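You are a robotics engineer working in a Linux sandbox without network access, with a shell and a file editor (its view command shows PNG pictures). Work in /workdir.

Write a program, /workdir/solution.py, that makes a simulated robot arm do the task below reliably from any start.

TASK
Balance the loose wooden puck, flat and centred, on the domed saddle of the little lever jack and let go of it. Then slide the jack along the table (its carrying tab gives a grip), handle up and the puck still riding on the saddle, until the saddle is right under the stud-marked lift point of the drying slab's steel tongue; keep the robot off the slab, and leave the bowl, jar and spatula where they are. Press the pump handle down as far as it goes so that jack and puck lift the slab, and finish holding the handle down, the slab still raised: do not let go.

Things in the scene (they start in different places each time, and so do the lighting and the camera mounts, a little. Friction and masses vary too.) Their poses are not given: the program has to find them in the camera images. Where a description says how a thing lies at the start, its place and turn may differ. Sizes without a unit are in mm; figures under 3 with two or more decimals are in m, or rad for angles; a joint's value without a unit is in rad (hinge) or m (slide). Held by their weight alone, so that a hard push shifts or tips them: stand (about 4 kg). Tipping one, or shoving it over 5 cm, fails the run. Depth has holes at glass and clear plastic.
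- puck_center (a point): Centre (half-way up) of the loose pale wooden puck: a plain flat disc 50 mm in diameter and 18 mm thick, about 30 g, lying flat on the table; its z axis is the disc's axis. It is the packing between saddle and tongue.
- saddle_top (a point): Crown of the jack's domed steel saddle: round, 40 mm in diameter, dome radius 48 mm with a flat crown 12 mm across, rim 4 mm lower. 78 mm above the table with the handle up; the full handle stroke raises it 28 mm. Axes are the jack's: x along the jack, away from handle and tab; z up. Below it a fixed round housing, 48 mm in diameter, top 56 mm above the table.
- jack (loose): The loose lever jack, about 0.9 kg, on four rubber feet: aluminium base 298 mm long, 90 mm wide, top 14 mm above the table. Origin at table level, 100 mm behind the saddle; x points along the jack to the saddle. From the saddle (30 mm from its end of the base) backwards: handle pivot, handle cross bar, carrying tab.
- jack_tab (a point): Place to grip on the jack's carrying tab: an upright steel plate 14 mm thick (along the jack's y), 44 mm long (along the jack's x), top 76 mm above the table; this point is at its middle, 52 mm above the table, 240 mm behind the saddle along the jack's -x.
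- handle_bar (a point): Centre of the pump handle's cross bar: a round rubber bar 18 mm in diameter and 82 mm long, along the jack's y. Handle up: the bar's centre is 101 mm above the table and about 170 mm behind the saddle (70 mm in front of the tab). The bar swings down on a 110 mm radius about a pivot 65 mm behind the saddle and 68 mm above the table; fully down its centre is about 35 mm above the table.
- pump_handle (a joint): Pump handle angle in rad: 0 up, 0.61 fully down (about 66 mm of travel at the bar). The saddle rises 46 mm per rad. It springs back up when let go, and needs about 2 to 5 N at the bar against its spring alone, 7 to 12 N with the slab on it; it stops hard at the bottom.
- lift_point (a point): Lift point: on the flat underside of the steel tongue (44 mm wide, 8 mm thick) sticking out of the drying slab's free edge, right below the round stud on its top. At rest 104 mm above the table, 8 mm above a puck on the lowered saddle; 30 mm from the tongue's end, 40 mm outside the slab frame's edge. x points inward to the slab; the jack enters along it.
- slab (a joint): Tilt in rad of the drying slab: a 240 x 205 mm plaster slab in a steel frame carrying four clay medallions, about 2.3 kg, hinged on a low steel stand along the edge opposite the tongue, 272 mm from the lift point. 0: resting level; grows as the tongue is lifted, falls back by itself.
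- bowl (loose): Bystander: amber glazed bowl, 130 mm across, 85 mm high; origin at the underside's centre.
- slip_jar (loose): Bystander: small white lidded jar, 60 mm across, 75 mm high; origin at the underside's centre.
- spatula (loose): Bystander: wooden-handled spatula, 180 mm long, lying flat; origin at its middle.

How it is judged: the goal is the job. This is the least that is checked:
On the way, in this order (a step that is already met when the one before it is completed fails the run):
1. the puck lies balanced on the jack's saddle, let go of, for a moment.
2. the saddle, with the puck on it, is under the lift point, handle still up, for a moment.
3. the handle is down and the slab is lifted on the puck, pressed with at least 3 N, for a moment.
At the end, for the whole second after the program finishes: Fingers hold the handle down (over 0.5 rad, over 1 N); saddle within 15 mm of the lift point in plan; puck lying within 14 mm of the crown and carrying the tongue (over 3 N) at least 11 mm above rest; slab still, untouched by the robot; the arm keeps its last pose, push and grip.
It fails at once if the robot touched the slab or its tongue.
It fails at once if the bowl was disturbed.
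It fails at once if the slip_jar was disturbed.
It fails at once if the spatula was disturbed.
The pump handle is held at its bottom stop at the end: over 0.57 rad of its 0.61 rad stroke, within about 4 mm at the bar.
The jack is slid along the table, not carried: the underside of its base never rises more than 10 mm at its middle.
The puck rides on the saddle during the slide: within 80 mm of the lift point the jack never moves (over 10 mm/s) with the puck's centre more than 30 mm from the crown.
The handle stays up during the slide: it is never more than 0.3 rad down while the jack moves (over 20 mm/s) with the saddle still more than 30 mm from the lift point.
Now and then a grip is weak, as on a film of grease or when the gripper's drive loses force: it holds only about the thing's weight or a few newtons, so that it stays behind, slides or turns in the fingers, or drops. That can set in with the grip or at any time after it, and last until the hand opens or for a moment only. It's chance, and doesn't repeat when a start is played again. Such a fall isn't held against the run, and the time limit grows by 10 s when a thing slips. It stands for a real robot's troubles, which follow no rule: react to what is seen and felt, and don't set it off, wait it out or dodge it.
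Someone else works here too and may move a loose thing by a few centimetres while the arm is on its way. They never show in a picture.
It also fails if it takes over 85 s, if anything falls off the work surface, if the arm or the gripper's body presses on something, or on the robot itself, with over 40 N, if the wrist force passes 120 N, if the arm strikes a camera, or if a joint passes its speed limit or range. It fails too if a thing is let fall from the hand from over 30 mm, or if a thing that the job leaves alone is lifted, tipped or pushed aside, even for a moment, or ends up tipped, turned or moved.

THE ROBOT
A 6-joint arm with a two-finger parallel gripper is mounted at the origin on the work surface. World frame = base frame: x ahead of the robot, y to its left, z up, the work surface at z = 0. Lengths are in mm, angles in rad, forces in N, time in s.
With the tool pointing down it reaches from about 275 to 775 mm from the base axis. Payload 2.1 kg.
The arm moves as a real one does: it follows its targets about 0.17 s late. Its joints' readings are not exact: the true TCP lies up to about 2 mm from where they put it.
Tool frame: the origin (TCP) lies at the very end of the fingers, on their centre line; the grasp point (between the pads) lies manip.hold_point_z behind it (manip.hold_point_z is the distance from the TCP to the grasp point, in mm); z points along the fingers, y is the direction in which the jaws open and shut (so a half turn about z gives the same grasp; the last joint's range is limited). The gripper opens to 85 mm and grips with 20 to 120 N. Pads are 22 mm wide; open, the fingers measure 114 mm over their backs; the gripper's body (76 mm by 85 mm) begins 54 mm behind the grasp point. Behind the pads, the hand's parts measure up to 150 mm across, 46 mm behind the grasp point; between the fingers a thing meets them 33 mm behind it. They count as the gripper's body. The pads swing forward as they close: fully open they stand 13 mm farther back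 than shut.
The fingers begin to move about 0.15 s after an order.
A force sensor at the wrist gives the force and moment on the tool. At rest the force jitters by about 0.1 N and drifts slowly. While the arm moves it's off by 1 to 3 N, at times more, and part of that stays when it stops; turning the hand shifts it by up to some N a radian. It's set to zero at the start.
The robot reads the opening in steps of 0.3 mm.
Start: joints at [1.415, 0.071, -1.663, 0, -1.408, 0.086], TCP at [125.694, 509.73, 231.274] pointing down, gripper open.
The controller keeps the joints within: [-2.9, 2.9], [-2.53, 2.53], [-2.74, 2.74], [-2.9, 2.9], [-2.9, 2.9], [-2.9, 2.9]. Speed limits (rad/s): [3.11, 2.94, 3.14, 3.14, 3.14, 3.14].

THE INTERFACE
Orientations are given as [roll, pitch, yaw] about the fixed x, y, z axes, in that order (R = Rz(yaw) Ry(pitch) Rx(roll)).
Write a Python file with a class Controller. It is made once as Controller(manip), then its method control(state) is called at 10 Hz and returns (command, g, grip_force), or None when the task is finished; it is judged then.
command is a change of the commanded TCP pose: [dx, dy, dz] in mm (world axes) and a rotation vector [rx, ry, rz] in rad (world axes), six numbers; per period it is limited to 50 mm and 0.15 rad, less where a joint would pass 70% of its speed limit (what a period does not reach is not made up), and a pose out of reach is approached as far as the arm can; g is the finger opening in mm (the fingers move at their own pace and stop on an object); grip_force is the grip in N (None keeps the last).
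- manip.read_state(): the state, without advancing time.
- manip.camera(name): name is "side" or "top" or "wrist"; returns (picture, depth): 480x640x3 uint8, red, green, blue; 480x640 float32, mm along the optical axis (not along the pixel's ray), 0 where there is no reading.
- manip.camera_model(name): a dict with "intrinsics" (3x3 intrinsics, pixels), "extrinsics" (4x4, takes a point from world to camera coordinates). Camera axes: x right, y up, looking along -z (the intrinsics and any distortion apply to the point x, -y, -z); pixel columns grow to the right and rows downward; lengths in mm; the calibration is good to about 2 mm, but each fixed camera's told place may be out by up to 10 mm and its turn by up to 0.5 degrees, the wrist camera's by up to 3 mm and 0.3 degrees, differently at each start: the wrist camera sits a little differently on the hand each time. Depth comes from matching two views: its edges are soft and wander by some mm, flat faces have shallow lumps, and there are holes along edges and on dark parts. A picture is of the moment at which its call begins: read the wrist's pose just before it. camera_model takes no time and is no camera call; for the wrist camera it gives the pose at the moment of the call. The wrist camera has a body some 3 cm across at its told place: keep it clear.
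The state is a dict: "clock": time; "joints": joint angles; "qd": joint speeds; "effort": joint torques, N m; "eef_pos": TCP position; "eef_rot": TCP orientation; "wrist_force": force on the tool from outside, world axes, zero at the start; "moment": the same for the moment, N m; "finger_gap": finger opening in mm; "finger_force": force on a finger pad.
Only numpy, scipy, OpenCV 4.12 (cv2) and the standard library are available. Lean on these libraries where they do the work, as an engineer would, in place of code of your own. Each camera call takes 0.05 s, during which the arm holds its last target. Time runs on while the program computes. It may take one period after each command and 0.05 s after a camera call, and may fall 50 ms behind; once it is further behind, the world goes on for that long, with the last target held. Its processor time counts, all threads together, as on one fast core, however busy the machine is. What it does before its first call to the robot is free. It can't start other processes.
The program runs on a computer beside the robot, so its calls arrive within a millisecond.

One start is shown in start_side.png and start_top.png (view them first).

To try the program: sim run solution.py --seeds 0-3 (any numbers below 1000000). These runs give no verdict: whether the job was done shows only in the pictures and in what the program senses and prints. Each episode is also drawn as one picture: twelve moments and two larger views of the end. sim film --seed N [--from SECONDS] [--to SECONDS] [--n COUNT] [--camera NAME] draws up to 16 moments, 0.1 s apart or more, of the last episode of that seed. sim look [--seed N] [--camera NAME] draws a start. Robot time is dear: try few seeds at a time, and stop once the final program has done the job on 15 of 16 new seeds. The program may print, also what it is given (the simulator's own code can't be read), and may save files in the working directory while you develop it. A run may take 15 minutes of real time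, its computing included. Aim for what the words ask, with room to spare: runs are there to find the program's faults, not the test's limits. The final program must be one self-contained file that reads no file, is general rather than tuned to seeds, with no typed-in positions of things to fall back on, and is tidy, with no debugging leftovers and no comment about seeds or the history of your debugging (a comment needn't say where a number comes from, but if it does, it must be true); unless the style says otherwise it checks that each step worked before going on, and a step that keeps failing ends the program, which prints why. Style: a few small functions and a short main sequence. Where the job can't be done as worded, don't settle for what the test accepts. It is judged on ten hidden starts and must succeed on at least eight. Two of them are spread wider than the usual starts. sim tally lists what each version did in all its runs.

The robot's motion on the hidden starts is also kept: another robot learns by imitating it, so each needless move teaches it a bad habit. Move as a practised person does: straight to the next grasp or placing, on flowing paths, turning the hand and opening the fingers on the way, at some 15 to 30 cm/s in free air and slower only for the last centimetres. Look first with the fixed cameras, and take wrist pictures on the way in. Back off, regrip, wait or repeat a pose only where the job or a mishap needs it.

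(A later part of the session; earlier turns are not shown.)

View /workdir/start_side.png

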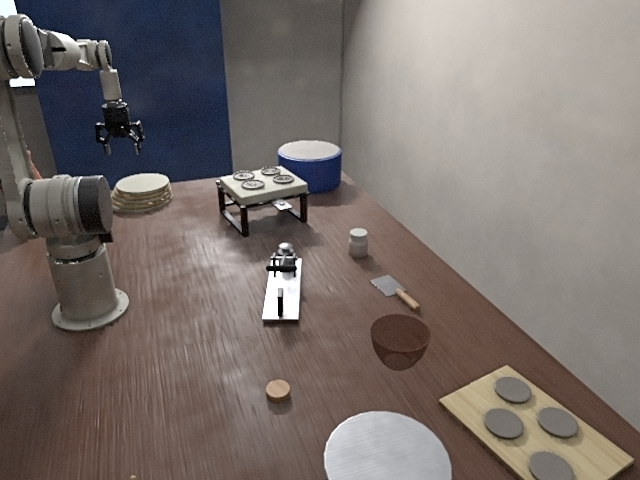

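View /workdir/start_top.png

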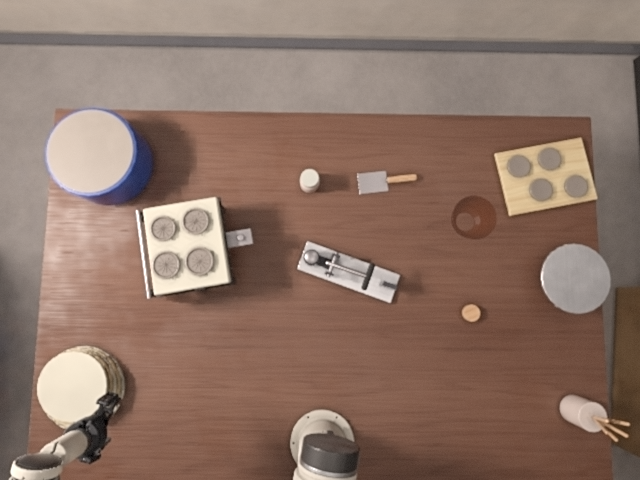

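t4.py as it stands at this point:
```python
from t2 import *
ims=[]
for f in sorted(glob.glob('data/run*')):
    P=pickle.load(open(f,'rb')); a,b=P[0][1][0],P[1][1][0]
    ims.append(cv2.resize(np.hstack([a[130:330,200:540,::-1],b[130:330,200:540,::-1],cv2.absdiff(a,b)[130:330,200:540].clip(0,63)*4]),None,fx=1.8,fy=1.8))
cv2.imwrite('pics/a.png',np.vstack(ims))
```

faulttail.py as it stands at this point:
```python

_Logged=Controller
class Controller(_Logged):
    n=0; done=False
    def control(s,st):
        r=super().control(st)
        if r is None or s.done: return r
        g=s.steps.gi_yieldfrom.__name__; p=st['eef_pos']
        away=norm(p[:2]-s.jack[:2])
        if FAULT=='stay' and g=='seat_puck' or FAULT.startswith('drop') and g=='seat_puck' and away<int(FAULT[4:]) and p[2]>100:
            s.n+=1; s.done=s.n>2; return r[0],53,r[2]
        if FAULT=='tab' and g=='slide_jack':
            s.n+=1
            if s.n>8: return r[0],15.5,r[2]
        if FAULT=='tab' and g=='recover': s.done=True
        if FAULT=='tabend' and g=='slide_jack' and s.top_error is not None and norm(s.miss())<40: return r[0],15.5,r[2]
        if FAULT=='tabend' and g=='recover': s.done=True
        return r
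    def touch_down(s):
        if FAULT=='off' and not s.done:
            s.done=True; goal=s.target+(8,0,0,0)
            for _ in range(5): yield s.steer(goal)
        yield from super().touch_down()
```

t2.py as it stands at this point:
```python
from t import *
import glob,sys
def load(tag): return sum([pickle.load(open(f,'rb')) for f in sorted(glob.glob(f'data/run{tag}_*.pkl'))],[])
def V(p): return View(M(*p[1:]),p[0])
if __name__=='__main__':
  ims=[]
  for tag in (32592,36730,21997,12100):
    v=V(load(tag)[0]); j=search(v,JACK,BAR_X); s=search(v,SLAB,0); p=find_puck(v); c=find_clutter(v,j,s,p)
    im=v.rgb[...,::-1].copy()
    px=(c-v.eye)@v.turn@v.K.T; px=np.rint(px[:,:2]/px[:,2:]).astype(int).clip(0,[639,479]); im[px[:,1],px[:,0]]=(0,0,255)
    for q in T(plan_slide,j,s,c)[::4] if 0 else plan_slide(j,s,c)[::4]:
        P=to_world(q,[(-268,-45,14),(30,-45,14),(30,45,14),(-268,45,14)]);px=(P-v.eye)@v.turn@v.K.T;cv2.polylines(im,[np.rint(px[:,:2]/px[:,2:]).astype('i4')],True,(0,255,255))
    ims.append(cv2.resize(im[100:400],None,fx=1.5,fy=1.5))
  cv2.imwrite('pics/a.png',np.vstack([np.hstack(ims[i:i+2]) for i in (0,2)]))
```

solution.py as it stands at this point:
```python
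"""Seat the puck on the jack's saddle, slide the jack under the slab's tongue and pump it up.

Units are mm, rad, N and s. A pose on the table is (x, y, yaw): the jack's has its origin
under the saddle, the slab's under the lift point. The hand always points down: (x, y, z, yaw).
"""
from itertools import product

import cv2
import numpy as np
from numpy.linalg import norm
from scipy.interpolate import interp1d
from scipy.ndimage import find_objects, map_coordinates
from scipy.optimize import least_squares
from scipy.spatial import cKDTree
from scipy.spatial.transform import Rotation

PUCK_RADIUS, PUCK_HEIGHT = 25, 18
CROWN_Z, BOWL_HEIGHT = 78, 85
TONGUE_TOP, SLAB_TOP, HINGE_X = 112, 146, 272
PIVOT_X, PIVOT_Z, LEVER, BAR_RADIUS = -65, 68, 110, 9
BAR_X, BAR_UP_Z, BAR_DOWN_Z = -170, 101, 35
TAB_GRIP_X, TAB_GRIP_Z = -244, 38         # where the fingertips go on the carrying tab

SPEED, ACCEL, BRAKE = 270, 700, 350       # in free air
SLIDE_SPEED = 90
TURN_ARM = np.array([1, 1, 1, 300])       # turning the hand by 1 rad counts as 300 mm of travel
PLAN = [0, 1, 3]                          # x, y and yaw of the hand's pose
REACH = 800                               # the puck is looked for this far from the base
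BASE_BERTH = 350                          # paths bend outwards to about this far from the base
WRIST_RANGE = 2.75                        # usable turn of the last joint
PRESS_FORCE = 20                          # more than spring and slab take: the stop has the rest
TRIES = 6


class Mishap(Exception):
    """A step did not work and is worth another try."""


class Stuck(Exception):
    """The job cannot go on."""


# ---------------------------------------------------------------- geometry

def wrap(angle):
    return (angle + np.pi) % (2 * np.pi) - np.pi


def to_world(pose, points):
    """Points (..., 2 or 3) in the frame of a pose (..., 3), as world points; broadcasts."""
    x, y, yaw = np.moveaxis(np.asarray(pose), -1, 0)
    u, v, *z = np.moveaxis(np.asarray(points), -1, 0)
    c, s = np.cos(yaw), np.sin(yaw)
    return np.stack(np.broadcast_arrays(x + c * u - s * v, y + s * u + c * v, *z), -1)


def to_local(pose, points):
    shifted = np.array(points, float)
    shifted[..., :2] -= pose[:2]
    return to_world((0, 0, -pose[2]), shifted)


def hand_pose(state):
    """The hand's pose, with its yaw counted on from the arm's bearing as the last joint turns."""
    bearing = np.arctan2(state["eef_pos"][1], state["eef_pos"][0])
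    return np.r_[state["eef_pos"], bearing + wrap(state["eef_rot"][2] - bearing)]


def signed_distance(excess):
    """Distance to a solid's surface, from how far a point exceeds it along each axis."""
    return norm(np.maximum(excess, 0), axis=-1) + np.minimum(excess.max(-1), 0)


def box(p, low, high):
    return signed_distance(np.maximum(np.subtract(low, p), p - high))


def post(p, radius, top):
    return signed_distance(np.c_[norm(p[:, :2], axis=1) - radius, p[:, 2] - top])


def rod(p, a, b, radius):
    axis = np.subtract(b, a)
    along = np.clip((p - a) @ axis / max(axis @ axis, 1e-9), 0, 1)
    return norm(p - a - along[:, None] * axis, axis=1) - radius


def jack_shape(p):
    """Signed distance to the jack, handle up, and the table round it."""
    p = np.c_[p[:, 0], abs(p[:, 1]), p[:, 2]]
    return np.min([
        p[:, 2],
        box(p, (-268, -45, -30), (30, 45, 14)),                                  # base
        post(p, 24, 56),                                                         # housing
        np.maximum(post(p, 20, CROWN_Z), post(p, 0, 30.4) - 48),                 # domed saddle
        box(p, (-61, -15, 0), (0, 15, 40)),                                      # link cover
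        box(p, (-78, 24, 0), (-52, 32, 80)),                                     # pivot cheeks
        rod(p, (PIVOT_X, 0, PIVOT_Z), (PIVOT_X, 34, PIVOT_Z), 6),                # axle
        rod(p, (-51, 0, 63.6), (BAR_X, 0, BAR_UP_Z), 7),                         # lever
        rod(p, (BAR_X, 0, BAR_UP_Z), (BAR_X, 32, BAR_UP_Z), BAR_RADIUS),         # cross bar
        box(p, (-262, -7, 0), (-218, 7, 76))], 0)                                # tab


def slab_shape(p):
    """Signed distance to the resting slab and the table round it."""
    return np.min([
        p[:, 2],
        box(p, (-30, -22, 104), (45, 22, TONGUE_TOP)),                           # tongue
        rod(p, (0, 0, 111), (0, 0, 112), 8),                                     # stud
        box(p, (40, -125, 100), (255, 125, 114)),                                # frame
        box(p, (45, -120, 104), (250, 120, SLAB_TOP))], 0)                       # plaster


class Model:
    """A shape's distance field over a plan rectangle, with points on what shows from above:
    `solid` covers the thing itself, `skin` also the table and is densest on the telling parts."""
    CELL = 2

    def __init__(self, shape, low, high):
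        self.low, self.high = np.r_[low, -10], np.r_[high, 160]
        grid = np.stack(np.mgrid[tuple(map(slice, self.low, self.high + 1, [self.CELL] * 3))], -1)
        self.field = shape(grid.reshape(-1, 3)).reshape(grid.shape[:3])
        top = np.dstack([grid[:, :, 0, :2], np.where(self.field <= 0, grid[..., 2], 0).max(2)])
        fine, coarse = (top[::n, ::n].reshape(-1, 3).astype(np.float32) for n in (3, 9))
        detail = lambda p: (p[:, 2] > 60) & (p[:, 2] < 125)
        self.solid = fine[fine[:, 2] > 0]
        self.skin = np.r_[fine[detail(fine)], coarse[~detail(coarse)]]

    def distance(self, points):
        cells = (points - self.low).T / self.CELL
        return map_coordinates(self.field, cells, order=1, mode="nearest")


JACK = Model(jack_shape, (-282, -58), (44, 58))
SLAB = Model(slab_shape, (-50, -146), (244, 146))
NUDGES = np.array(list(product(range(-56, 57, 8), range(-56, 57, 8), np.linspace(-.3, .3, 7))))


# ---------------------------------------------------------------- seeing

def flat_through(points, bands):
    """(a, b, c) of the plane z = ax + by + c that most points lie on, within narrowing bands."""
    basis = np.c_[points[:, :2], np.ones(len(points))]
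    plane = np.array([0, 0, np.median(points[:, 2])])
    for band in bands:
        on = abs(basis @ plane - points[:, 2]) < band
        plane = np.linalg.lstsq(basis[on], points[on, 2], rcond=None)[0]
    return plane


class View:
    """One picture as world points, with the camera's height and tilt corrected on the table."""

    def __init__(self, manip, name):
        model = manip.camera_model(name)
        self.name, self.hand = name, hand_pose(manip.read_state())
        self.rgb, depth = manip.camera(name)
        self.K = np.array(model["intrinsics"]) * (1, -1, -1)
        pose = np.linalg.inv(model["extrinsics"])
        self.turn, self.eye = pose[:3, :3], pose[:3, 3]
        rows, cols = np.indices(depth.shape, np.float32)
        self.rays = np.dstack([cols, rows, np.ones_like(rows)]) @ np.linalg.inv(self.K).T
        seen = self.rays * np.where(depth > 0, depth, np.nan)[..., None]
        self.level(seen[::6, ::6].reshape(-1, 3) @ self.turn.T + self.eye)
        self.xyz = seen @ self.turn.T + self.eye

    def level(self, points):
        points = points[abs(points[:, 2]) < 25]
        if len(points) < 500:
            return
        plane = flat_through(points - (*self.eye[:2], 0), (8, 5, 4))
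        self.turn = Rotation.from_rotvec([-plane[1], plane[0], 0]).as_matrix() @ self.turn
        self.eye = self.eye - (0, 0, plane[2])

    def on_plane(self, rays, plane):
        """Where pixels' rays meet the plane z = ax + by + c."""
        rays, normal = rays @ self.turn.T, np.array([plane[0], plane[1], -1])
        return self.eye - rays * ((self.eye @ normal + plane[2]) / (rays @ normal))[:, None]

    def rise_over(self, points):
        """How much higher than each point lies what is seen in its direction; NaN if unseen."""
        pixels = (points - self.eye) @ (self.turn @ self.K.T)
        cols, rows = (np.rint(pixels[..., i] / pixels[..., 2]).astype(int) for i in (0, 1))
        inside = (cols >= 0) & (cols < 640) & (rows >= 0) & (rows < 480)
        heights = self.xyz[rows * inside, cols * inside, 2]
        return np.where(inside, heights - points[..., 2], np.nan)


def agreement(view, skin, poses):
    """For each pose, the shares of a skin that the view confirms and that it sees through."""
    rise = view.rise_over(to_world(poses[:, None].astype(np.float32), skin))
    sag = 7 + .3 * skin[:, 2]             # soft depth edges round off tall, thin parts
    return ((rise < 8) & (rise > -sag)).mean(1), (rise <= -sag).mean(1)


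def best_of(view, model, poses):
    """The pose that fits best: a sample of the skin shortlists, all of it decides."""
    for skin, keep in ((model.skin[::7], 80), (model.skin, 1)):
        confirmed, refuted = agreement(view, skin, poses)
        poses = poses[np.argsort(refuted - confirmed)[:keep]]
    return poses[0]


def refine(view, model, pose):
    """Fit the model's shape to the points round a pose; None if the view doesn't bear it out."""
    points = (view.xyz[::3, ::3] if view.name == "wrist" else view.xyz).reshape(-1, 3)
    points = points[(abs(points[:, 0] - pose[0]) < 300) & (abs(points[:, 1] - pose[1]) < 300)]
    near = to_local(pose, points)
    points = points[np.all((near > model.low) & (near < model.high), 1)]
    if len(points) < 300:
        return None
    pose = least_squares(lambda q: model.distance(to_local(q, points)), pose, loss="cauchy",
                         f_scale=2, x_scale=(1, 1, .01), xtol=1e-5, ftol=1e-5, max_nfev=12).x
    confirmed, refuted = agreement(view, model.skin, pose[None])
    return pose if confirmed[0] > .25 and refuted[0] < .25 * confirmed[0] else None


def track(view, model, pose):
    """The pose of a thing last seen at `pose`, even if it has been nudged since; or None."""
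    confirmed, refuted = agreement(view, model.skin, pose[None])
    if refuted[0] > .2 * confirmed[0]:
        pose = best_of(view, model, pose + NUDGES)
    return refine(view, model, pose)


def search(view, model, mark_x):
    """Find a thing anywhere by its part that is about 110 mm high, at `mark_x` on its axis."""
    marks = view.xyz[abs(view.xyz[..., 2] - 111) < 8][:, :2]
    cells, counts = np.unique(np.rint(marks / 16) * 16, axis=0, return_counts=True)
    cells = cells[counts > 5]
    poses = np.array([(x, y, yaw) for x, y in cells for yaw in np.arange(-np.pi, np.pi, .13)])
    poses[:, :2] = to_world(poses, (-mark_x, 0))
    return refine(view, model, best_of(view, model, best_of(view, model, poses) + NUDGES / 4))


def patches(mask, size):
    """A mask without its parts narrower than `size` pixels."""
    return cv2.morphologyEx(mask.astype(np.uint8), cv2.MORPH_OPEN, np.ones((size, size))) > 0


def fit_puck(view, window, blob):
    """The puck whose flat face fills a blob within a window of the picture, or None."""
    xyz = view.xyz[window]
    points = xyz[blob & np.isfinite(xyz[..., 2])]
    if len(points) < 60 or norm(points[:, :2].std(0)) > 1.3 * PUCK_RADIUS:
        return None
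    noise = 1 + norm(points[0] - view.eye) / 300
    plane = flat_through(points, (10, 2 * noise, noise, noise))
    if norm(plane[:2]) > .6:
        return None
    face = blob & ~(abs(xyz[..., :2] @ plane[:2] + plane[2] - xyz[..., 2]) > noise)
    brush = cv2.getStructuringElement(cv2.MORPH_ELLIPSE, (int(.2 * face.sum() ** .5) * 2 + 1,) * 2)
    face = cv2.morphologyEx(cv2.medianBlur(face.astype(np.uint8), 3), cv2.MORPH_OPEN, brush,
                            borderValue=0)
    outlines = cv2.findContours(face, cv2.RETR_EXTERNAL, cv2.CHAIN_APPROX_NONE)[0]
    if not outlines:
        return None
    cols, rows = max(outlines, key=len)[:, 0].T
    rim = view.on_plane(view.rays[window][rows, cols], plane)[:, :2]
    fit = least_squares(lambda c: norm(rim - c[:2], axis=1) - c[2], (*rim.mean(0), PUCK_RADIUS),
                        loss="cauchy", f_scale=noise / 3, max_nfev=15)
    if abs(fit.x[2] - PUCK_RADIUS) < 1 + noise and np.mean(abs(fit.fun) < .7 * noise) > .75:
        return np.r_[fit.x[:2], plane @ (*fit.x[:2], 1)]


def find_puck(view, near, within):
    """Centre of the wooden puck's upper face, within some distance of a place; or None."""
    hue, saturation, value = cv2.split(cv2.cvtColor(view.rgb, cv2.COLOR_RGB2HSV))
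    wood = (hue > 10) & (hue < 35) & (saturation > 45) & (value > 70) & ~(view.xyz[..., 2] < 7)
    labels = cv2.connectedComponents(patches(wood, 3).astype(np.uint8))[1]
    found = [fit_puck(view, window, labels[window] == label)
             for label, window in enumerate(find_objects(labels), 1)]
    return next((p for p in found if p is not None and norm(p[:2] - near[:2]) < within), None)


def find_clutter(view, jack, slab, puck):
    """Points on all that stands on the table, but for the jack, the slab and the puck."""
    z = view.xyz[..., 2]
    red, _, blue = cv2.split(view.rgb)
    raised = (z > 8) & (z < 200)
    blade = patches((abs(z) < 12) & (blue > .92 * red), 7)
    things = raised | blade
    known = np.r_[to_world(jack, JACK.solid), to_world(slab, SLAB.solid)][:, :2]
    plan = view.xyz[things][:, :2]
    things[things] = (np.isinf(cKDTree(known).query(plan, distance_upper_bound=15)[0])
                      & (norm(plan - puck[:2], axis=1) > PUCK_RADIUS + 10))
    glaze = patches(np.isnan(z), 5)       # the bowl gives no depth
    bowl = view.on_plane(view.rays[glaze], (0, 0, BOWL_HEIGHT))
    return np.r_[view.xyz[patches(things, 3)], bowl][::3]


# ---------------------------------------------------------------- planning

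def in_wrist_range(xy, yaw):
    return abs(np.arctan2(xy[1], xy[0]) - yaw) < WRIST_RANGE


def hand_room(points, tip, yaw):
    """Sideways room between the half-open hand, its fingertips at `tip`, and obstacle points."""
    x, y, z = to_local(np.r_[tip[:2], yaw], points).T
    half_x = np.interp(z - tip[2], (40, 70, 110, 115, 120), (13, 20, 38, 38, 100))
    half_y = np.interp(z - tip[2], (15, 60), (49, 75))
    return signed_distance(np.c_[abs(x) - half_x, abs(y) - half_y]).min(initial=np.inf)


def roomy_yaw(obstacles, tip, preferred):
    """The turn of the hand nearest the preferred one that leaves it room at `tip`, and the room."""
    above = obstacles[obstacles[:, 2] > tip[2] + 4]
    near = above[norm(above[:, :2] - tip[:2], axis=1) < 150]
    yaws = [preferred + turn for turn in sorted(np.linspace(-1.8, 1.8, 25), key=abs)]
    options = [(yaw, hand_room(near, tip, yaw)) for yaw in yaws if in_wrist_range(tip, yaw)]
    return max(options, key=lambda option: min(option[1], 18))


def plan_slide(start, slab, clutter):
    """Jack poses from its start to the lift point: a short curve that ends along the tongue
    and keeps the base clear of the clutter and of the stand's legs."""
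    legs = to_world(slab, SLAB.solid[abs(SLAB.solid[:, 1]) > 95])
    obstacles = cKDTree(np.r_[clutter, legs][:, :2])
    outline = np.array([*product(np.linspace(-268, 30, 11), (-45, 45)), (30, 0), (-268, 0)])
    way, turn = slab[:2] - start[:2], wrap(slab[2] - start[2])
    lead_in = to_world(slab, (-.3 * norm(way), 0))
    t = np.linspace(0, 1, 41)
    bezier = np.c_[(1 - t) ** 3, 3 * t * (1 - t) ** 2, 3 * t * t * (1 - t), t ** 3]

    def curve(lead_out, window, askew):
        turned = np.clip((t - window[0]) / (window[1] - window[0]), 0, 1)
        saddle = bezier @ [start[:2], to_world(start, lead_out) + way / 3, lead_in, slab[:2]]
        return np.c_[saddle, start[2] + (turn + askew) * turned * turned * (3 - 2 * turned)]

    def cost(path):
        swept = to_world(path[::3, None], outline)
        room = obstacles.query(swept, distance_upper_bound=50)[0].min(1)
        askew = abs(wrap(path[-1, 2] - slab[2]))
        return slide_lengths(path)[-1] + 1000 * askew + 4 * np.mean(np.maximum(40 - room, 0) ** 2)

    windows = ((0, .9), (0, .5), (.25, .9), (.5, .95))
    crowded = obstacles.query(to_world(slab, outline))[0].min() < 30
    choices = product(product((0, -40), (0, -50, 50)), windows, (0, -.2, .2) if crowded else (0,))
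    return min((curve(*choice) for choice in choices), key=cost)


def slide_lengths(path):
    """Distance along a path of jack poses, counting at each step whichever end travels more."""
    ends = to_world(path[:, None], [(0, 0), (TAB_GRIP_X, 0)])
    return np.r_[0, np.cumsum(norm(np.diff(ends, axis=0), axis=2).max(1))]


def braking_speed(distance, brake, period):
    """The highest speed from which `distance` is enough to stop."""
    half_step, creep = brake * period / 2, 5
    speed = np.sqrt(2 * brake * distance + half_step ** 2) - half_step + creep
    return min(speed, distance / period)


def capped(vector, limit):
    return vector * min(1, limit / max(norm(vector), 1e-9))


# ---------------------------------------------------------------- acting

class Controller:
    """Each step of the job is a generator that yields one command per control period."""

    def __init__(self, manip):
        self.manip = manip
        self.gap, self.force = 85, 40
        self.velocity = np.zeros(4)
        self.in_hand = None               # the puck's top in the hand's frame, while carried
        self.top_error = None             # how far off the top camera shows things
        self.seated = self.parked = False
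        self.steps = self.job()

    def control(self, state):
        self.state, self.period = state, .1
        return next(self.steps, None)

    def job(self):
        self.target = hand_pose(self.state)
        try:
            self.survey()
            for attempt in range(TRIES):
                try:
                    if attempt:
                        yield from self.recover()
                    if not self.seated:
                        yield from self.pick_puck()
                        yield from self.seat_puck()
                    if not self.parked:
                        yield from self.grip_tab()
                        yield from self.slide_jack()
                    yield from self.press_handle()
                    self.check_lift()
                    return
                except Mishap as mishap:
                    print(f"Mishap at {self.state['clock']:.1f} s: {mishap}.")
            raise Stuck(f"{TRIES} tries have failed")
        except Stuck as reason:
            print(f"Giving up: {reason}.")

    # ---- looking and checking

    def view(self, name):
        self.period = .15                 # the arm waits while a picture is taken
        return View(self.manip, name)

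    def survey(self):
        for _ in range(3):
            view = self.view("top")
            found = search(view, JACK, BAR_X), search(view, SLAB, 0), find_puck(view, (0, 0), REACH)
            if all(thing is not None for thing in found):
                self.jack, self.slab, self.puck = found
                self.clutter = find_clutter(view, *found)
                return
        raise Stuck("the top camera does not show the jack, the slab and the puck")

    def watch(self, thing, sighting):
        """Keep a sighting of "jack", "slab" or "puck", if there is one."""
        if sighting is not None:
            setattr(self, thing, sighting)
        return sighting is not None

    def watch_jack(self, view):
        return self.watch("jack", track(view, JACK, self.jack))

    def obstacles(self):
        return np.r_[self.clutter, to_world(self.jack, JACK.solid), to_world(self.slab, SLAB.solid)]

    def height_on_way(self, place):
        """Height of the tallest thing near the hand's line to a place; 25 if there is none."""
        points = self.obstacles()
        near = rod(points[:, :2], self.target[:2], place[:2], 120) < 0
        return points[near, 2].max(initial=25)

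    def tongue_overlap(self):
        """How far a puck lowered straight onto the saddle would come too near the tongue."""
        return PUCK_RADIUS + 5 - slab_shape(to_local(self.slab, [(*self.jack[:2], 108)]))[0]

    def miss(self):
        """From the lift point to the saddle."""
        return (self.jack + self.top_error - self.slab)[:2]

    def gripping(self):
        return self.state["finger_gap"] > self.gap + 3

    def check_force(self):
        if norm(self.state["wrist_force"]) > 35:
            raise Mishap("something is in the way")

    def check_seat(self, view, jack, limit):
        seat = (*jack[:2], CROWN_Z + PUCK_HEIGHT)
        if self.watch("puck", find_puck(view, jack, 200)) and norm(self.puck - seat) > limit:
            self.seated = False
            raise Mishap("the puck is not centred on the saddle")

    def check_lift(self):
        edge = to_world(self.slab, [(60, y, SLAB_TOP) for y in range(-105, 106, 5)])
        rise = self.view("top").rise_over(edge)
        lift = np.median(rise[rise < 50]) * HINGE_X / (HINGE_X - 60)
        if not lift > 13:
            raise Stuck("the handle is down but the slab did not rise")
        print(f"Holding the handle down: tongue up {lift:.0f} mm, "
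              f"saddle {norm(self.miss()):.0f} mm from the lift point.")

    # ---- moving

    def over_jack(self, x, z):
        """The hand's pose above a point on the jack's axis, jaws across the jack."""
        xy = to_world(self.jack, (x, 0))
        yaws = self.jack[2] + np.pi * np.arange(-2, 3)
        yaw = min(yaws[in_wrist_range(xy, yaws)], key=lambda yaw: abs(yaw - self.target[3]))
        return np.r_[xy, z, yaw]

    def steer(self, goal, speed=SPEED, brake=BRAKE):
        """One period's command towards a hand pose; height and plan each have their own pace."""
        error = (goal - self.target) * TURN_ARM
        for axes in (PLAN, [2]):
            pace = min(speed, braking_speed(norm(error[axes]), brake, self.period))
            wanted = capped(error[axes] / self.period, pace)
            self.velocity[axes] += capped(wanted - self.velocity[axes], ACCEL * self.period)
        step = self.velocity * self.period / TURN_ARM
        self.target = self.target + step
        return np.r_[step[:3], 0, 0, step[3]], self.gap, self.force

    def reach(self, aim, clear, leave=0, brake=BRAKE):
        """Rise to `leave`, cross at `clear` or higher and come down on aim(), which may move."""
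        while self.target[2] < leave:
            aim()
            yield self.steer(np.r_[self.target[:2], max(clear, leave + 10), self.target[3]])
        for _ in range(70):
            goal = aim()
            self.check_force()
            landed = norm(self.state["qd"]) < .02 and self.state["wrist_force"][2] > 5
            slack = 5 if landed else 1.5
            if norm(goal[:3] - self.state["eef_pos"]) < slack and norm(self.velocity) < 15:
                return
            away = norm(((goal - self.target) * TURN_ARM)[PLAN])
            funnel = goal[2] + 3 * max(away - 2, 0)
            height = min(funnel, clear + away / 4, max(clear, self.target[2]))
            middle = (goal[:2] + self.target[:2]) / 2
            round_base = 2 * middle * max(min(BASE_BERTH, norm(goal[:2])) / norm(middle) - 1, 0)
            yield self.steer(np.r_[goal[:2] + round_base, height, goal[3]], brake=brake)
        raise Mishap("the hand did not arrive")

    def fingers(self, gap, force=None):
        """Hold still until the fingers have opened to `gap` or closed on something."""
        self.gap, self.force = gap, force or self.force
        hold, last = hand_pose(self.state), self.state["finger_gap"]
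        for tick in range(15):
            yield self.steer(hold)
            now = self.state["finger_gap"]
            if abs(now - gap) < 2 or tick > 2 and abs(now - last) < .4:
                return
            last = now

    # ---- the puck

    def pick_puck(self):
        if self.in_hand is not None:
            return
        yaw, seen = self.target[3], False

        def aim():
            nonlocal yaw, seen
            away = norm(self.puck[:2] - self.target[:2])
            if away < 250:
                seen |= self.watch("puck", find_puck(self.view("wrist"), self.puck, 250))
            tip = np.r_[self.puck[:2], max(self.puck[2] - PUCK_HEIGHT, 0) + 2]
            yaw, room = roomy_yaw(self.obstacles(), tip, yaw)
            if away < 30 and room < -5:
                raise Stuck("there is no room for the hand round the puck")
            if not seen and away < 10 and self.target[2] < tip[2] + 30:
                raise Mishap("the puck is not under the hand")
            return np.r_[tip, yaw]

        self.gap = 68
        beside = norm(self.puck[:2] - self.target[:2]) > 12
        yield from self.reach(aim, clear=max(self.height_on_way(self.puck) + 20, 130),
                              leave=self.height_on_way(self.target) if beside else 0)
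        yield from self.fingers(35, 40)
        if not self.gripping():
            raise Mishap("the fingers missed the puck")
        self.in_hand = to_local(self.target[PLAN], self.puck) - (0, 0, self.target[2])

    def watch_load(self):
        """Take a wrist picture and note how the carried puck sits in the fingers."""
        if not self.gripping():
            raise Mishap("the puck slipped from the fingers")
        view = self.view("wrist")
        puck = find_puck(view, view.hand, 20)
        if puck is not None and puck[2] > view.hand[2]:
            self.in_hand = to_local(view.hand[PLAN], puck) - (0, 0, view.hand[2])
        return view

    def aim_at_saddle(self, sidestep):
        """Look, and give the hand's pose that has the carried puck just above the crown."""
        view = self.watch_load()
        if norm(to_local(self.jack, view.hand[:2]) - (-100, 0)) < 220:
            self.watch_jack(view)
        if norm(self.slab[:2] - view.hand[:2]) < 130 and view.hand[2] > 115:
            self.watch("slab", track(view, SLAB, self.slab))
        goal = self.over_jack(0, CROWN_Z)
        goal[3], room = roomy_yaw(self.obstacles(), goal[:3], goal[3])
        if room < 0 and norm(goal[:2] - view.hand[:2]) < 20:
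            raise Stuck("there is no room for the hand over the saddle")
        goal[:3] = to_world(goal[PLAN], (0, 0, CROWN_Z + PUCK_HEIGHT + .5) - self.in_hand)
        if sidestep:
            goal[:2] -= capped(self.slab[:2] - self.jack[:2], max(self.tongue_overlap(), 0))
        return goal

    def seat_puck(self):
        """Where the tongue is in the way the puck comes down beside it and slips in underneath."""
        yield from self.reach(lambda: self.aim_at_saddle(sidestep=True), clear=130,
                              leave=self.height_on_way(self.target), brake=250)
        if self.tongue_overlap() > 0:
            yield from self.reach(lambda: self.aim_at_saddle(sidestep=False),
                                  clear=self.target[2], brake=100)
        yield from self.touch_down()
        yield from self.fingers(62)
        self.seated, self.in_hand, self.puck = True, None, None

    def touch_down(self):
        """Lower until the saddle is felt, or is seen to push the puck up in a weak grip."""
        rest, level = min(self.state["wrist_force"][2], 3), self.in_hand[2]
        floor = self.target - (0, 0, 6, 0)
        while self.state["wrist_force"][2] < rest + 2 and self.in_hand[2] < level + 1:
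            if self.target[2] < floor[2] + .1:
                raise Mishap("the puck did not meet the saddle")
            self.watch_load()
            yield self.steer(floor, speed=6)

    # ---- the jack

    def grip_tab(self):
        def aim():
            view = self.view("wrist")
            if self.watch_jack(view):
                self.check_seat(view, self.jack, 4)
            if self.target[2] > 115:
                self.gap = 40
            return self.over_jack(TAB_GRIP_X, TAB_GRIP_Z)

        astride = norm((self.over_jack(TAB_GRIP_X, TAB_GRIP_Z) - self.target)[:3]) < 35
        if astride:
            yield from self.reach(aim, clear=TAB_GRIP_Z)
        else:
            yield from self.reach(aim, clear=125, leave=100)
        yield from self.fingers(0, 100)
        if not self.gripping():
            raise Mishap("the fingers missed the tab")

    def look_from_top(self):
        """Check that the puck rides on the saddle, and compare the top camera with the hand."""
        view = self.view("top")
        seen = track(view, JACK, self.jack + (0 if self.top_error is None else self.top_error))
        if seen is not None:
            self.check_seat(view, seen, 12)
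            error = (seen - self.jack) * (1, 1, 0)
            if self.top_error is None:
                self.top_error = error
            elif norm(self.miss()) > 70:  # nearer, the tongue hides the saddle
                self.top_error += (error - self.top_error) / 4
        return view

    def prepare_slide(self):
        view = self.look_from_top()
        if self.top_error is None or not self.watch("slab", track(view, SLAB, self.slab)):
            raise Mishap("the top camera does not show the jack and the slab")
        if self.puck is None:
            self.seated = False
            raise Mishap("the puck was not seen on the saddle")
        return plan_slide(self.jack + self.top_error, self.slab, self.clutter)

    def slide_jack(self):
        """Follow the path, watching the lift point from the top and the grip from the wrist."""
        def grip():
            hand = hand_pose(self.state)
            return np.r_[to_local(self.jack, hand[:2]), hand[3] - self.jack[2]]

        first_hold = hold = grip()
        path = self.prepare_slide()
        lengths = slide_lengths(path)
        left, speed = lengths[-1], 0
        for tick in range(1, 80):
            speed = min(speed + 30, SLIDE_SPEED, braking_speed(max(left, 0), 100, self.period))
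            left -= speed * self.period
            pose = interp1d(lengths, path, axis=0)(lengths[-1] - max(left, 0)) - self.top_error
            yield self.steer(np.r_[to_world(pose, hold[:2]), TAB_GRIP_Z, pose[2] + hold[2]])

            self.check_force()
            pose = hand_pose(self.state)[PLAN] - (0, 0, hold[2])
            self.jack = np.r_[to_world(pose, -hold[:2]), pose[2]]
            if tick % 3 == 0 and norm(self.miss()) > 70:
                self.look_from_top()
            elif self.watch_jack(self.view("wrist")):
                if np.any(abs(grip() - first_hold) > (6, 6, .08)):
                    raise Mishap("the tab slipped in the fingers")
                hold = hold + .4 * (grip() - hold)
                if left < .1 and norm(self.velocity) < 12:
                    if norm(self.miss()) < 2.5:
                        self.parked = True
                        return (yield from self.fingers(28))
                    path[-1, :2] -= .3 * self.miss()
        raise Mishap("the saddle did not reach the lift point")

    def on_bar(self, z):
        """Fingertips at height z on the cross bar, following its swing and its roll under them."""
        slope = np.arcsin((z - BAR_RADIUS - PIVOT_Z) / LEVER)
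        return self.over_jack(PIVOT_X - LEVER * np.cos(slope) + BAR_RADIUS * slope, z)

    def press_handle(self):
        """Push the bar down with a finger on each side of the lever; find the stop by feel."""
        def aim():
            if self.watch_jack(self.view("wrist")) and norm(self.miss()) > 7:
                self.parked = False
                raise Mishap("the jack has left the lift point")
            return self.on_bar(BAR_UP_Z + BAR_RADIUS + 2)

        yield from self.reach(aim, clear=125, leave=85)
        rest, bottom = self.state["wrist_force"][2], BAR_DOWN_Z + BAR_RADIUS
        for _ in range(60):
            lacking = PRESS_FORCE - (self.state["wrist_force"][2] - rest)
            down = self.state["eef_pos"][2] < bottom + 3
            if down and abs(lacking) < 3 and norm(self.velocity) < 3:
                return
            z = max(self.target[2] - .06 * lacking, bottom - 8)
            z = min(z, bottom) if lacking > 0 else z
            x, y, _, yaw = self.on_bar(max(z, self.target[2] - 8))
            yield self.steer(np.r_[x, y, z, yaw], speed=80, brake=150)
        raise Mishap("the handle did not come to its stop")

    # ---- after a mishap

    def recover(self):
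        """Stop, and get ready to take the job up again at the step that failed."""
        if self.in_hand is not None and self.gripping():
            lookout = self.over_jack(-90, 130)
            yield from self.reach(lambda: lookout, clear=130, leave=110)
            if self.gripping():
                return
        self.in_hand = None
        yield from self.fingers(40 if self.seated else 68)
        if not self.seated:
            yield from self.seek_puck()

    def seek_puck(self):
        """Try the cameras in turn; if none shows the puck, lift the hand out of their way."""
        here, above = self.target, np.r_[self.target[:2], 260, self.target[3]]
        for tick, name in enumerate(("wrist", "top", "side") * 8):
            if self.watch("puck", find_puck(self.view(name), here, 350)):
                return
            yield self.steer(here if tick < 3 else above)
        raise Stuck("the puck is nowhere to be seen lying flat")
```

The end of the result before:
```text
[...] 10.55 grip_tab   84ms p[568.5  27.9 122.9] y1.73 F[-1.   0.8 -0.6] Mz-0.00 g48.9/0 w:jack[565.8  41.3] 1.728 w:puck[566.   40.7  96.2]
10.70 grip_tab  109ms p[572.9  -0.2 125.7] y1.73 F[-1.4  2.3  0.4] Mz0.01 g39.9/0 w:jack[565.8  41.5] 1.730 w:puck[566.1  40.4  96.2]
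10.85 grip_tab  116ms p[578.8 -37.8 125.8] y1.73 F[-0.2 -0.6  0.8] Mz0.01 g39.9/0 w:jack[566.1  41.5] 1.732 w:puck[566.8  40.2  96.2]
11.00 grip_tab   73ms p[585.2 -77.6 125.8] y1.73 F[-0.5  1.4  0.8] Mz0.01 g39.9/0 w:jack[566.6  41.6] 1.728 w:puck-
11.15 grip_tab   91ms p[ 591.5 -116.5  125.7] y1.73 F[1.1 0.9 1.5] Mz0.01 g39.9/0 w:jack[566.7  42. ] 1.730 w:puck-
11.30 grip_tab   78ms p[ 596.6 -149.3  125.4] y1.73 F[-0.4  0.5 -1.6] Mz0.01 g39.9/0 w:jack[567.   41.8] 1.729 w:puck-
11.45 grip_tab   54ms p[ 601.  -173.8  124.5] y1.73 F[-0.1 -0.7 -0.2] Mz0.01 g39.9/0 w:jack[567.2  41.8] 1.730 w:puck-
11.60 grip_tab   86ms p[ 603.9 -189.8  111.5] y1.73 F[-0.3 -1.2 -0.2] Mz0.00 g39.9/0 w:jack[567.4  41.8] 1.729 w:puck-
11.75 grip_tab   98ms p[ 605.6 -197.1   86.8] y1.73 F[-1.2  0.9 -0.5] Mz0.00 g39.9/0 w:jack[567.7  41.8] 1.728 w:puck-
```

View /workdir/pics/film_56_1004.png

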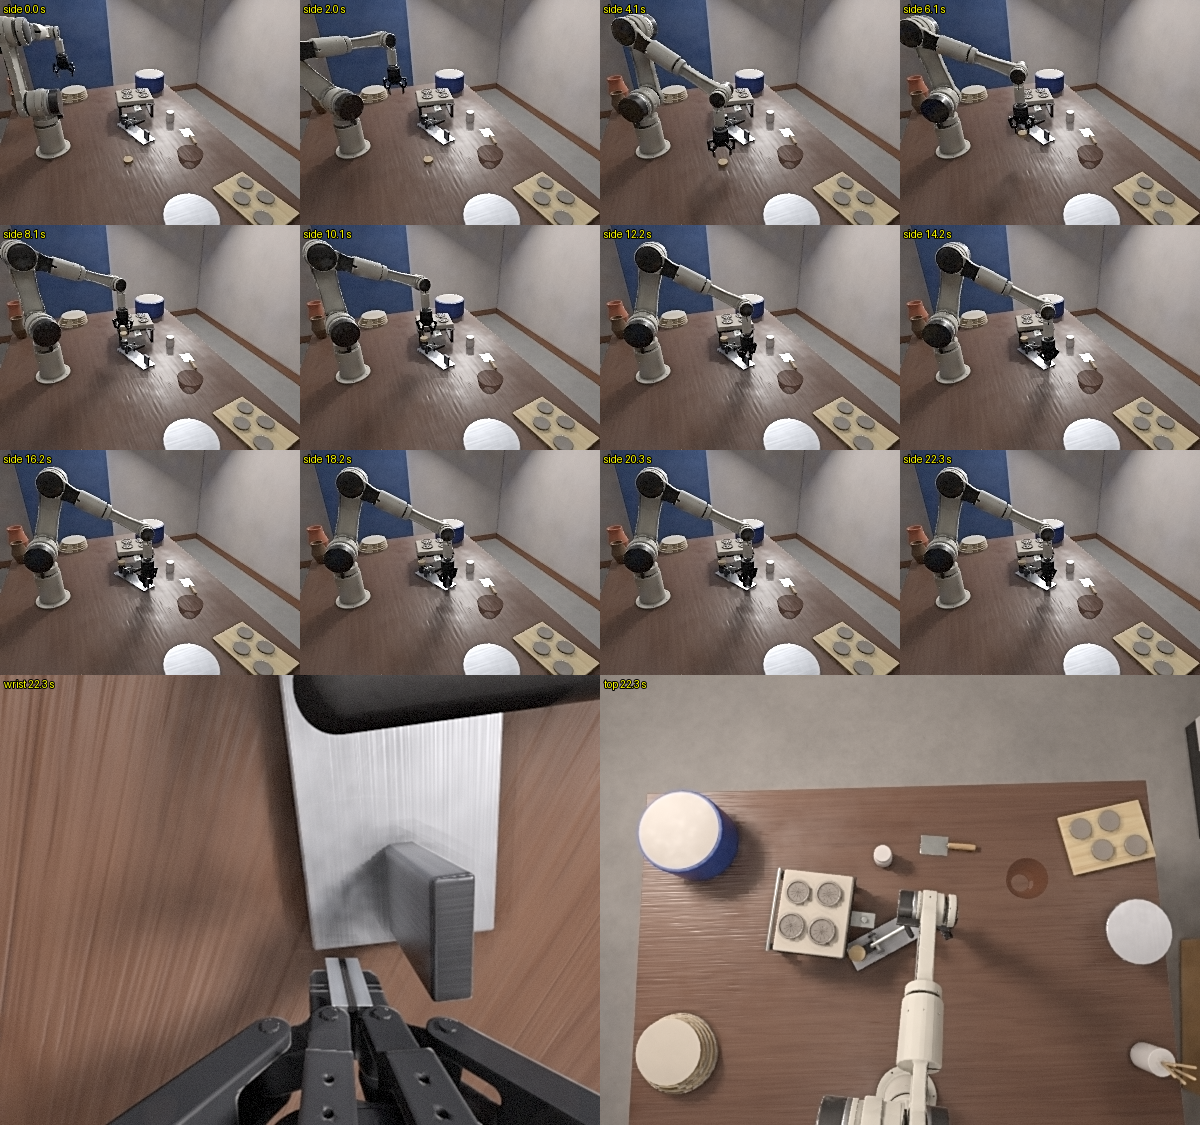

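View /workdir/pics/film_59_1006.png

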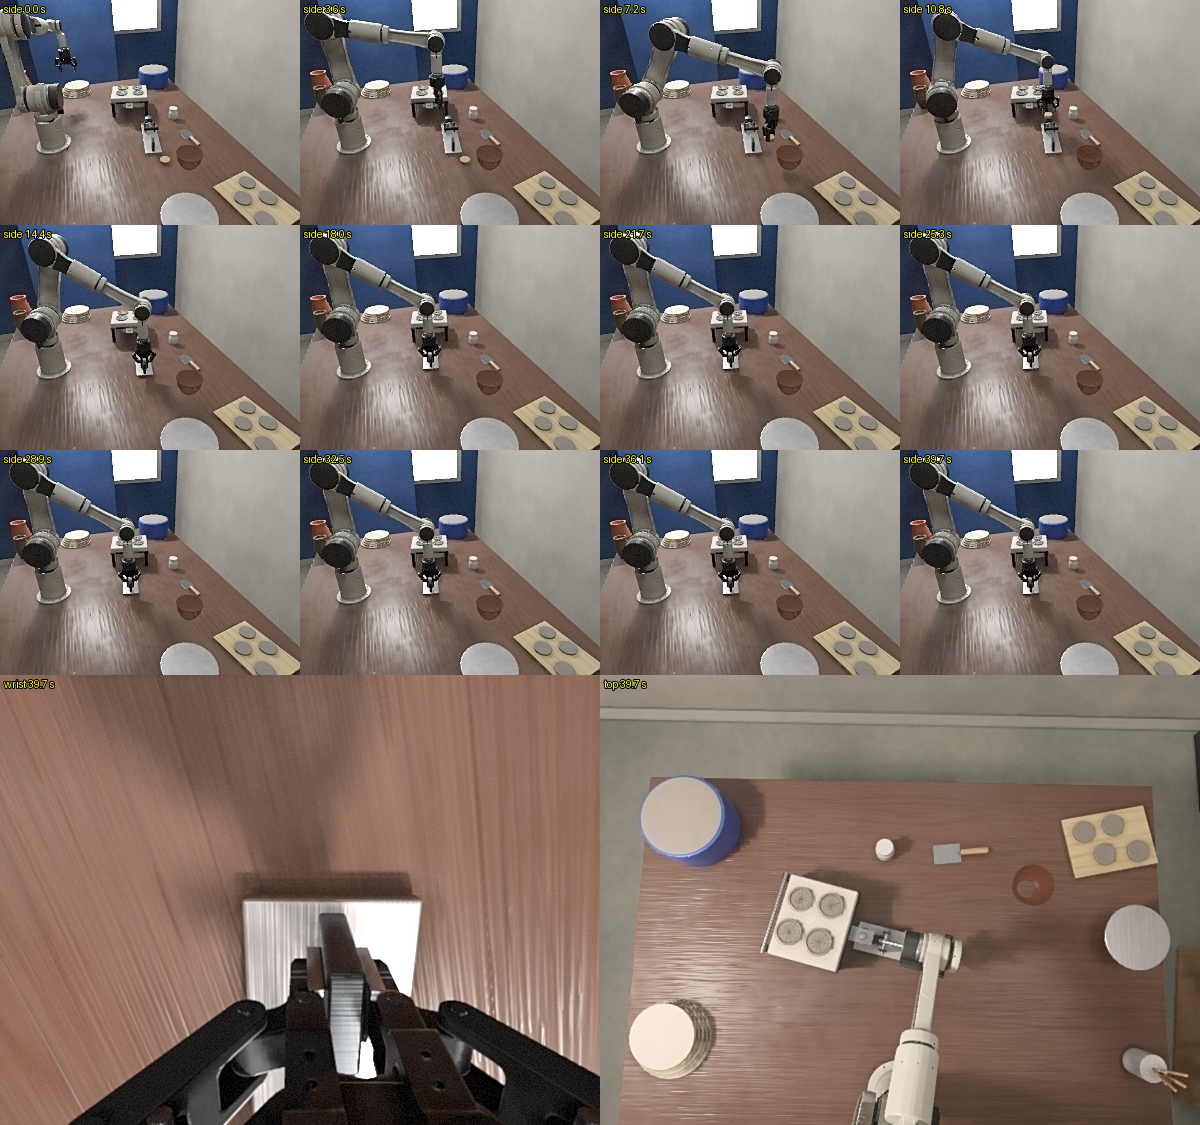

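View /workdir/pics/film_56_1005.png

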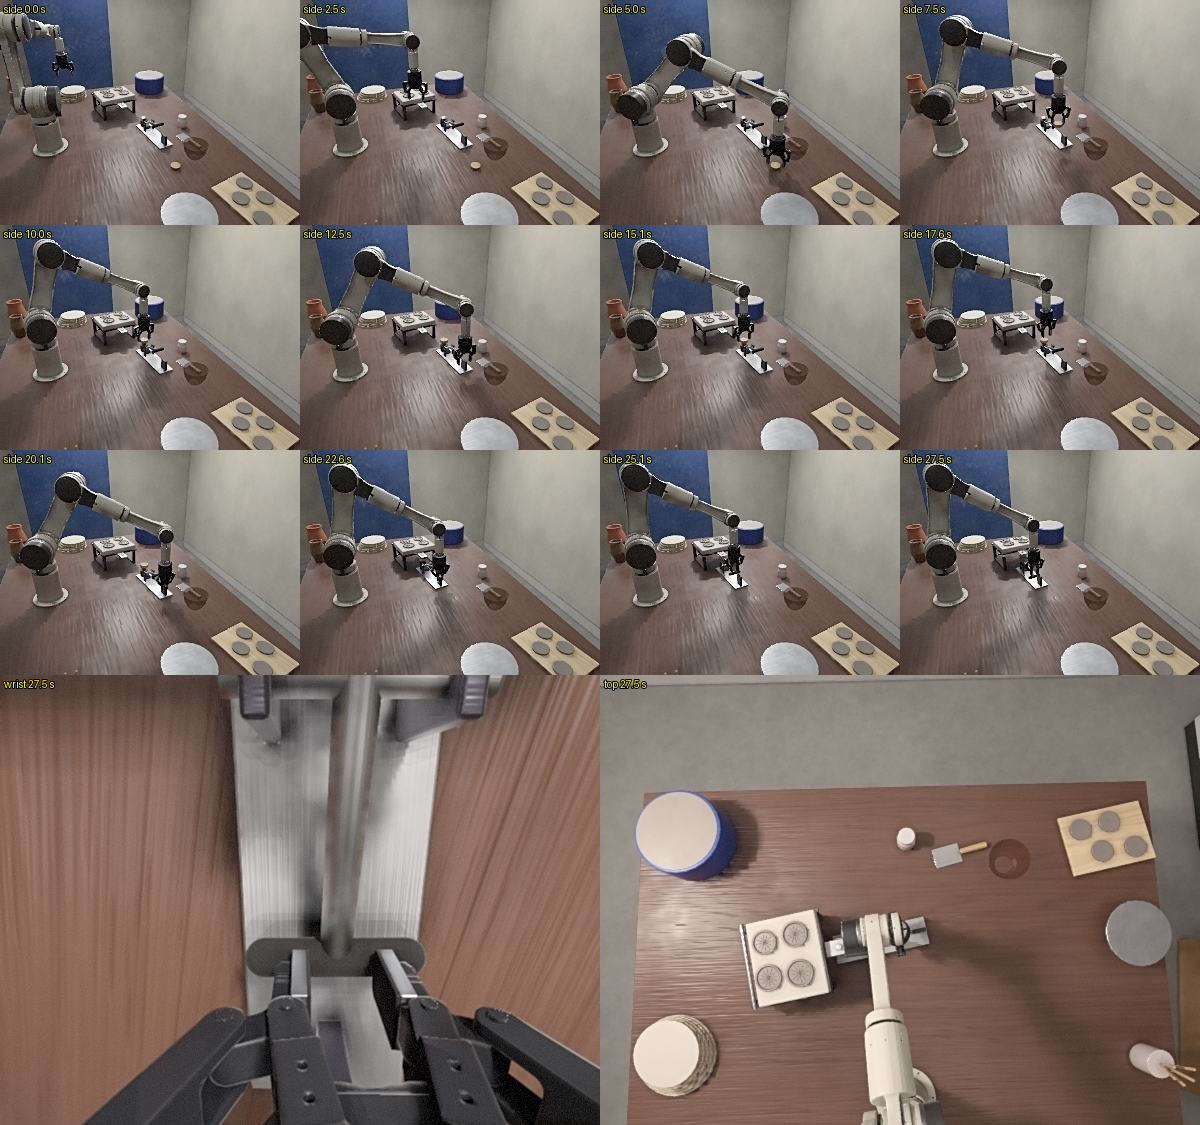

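```bash
cd /workdir; python3 - <<'E'
s=open('solution.py').read()
def rep(a,b):
    global s
    assert s.count(a)==1,a
    s=s.replace(a,b)
rep('''    fit = least_squares(lambda c''','''    if cv2.contourArea(rim.astype(np.float32)) < .6 * np.pi * PUCK_RADIUS ** 2:
        return None
    fit = least_squares(lambda c''')
rep('= -244, 38 ','= -240, 38 ')
rep('WRIST_RANGE = 2.75','WRIST_RANGE = 2.85')
rep('''def refine(view, model, pose):
    """Fit the model's shape to the points round a pose; None if the view doesn't bear it out."""''','''def refine(view, model, pose, share=.25):
    """Fit the model's shape to the points round a pose; None unless that share of it shows."""''')
rep("confirmed[0] > .25 and","confirmed[0] > share and")
rep("def track(view, model, pose):","def track(view, model, pose, share=.25):")
rep("    return refine(view, model, pose)\n","    return refine(view, model, pose, share)\n")
rep('''        return self.watch("jack", track(view, JACK, self.jack))''','''        close_up = norm(to_local(self.jack, view.hand[:3]) - (TAB_GRIP_X, 0, TAB_GRIP_Z)) < 50
        return self.watch("jack", track(view, JACK, self.jack, .1 if close_up else .25))''')
a=s.index('    def over_jack'); b=s.index('    def steer')
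s=s[:a]+'''    def over_jack(self, x, z):
        """The hand's pose above a point on the jack's axis, its camera towards the saddle."""
        xy = to_world(self.jack, (x, 0))
        yaw = unwound(xy, self.jack[2])
        if not in_wrist_range(xy, yaw):
            raise Stuck("the wrist cannot turn far enough to line up with the jack")
        return np.r_[xy, z, yaw]

'''+s[b:]
a=s.index('def hand_pose'); b=s.index('def signed_distance')
s=s[:a]+'''def unwound(xy, yaw):
    """A yaw of the hand at `xy`, counted on from the arm's bearing as the last joint turns."""
    bearing = np.arctan2(xy[1], xy[0])
    return bearing + wrap(yaw - bearing)


def hand_pose(state):
    return np.r_[state["eef_pos"], unwound(state["eef_pos"], state["eef_rot"][2])]


'''+s[b:]
rep('''        astride = norm((self.over_jack(TAB_GRIP_X, TAB_GRIP_Z) - self.target)[:3]) < 35
        if astride:
''','''        from_tab = to_local(self.jack, self.target[:3]) - (TAB_GRIP_X, 0, TAB_GRIP_Z)
        if np.all(abs(from_tab) < (35, 10, 10)):      # the fingers are still astride it
''')
a=s.index('    def slide_jack'); b=s.index('    def on_bar')
s=s[:a]+'''    def tab_hold(self):
        """The hand's pose in the jack's frame."""
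        hand = hand_pose(self.state)
        return np.r_[to_local(self.jack, hand[:2]), wrap(hand[3] - self.jack[2])]

    def watch_hold(self, first_hold):
        """Take a wrist picture and give the hold on the tab, provided that it has not slipped."""
        if not self.watch_jack(self.view("wrist")):
            raise Mishap("the jack is not where the hand should have it")
        if np.any(abs(self.tab_hold() - first_hold) > (6, 6, .08)):
            raise Mishap("the tab slipped in the fingers")
        return self.tab_hold()

    def slide_jack(self):
        """Follow the path, watching the lift point from the top and the grip from the wrist."""
        first_hold = hold = self.tab_hold()
        path = self.prepare_slide()
        lengths = slide_lengths(path)
        left, speed = lengths[-1], 0
        for tick in range(1, 70):
            speed = min(speed + 30, SLIDE_SPEED, braking_speed(max(left, 0), 100, self.period))
            left -= speed * self.period
            pose = interp1d(lengths, path, axis=0)(lengths[-1] - max(left, 0)) - self.top_error
            xy = to_world(pose, hold[:2])
            yield self.steer(np.r_[xy, TAB_GRIP_Z, unwound(xy, pose[2] + hold[2])])

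            self.check_force()
            if self.state["finger_force"] < 15 or not self.gripping():
                raise Mishap("the grip on the tab gave way")
            pose = hand_pose(self.state)[PLAN] - (0, 0, hold[2])
            self.jack = np.r_[to_world(pose, -hold[:2]), pose[2]]
            if tick % 3 == 0 and norm(self.miss()) > 70:
                self.look_from_top()
            else:
                hold = hold + .4 * (self.watch_hold(first_hold) - hold)
            if left < .1 and norm(self.velocity) < 12:
                if norm(self.miss()) < 2.5:
                    self.parked = True
                    return (yield from self.fingers(28))
                path[-1, :2] -= .3 * self.miss()
        raise Mishap("the saddle did not reach the lift point")

'''+s[b:]
rep('''        if not self.seated:
            yield from self.seek_puck()
''','''        yield from self.seek_jack() if self.seated else self.seek_puck()

    def seek_jack(self):
        """Raise the hand until its camera shows the jack."""
        above = np.r_[self.target[:2], 200, self.target[3]]
        for _ in range(15):
            if self.watch_jack(self.view("wrist")):
                return
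            yield self.steer(above)
        seen = search(self.view("top"), JACK, BAR_X)
        if not self.watch("jack", seen):
            raise Stuck("the jack is nowhere to be seen")
''')
open('solution.py','w').write(s)
s=open('faulttail.py').read()
s=s.replace("        if FAULT=='tab' and g=='recover'","""        if FAULT.startswith('grease') and g=='slide_jack':
            s.n+=1
            if s.n>int(FAULT[6:]): return r[0],15.2,r[2]
        if FAULT[:6]=='grease' and g=='recover': s.done=True
        if FAULT=='tab' and g=='recover'""").replace("        r=super().control(st)","        if FAULT[:6]=='grease': st=dict(st,finger_force=90)\n        r=super().control(st)")
open('faulttail.py','w').write(s)
E
cat > t4.py <<'E'
from t2 import *
for tag in (7293,8225):
    P=load(tag); R=[V(p) for p in P]; F=[find_puck(v,(0,0),800) for v in R]
    print(tag,''.join(v.name[0].upper() if f is not None else '.' for v,f in zip(R,F)))
v=R[58]; j=np.array([448.2,110.5,1.877])
for k in range(50,60): print(R[k].name,R[k].hand,agreement(R[k],JACK.skin,j[None]))
E
python3 t4.py; sed -i 's/find_puck(v)/find_puck(v,(0,0),800)/' t2.py; . ./f.sh; f grease1 1004; f grease6 1004; f grease10 1006
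```

```text
import 4.739558219909668 271 453
7293 TWWWWWWWWWWWWWWWWWWWWWWWWWWWWWWWWWWWWWWWWWWWWWWWWW.............T..T..T........................
8225 TWWWWWWWWWWWWWWWWWWWWWWWWWWWWWWWWWWWWWWWWWWWWWWWWWW..............T..T.......................
wrist [478.98    8.096 126.321   1.376] (array([0.557]), array([0.015]))
wrist [487.325 -17.796 126.334   1.476] (array([0.624]), array([0.015]))
wrist [495.747 -43.601 126.336   1.576] (array([0.631]), array([0.007]))
wrist [503.962 -68.596 126.29    1.671] (array([0.568]), array([0.004]))
wrist [510.827 -89.613 126.136   1.751] (array([0.506]), array([0.]))
wrist [ 516.281 -105.523  125.392    1.813] (array([0.465]), array([0.]))
wrist [ 520.335 -116.182  113.079    1.854] (array([0.443]), array([0.]))
wrist [ 522.449 -120.939   88.383    1.874] (array([0.428]), array([0.]))
wrist [ 522.3   -121.669   63.965    1.881] (array([0.362]), array([0.]))
wrist [ 522.205 -121.782   47.292    1.882] (array([0.343]), array([0.]))
== grease1
seed 1004: ran (21.64 s, 0.19 s of it while the program computed)
  peaks (forces smoothed over 0.04 s; joint_speed as a share of its limit): {'wrist_N': 21.83, 'joint_speed': 0.36}; upsets: ['puck was moved 32 mm at 3.0 s']
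  printed:
    Mishap at 13.1 s: the tab slipped in the fingers.
    Holding the handle down: tongue up 19 mm, saddle 2 mm from the lift point.
    log 8225
seed 1004 drawn, picture: /workdir/pics/film_60_1004.png
1 run
== grease6
seed 1004: ran (21.7 s, 0.25 s of it while the program computed)
  peaks (forces smoothed over 0.04 s; joint_speed as a share of its limit): {'wrist_N': 21.48, 'joint_speed': 0.36}; upsets: ['puck was moved 32 mm at 3.0 s']
  printed:
    Mishap at 13.8 s: the tab slipped in the fingers.
    Holding the handle down: tongue up 21 mm, saddle 1 mm from the lift point.
    log 8225
seed 1004 drawn, picture: /workdir/pics/film_61_1004.png
1 run
== grease10
seed 1006: ran (22.14 s, 0.09 s of it while the program computed)
  peaks (forces smoothed over 0.04 s; joint_speed as a share of its limit): {'wrist_N': 23.43, 'joint_speed': 0.32}; upsets: ['puck was moved 27 mm at 3.9 s']
  printed:
    Mishap at 14.6 s: the tab slipped in the fingers.
    Holding the handle down: tongue up 21 mm, saddle 1 mm from the lift point.
    log 10773
seed 1006 drawn, picture: /workdir/pics/film_62_1006.png
1 run
```

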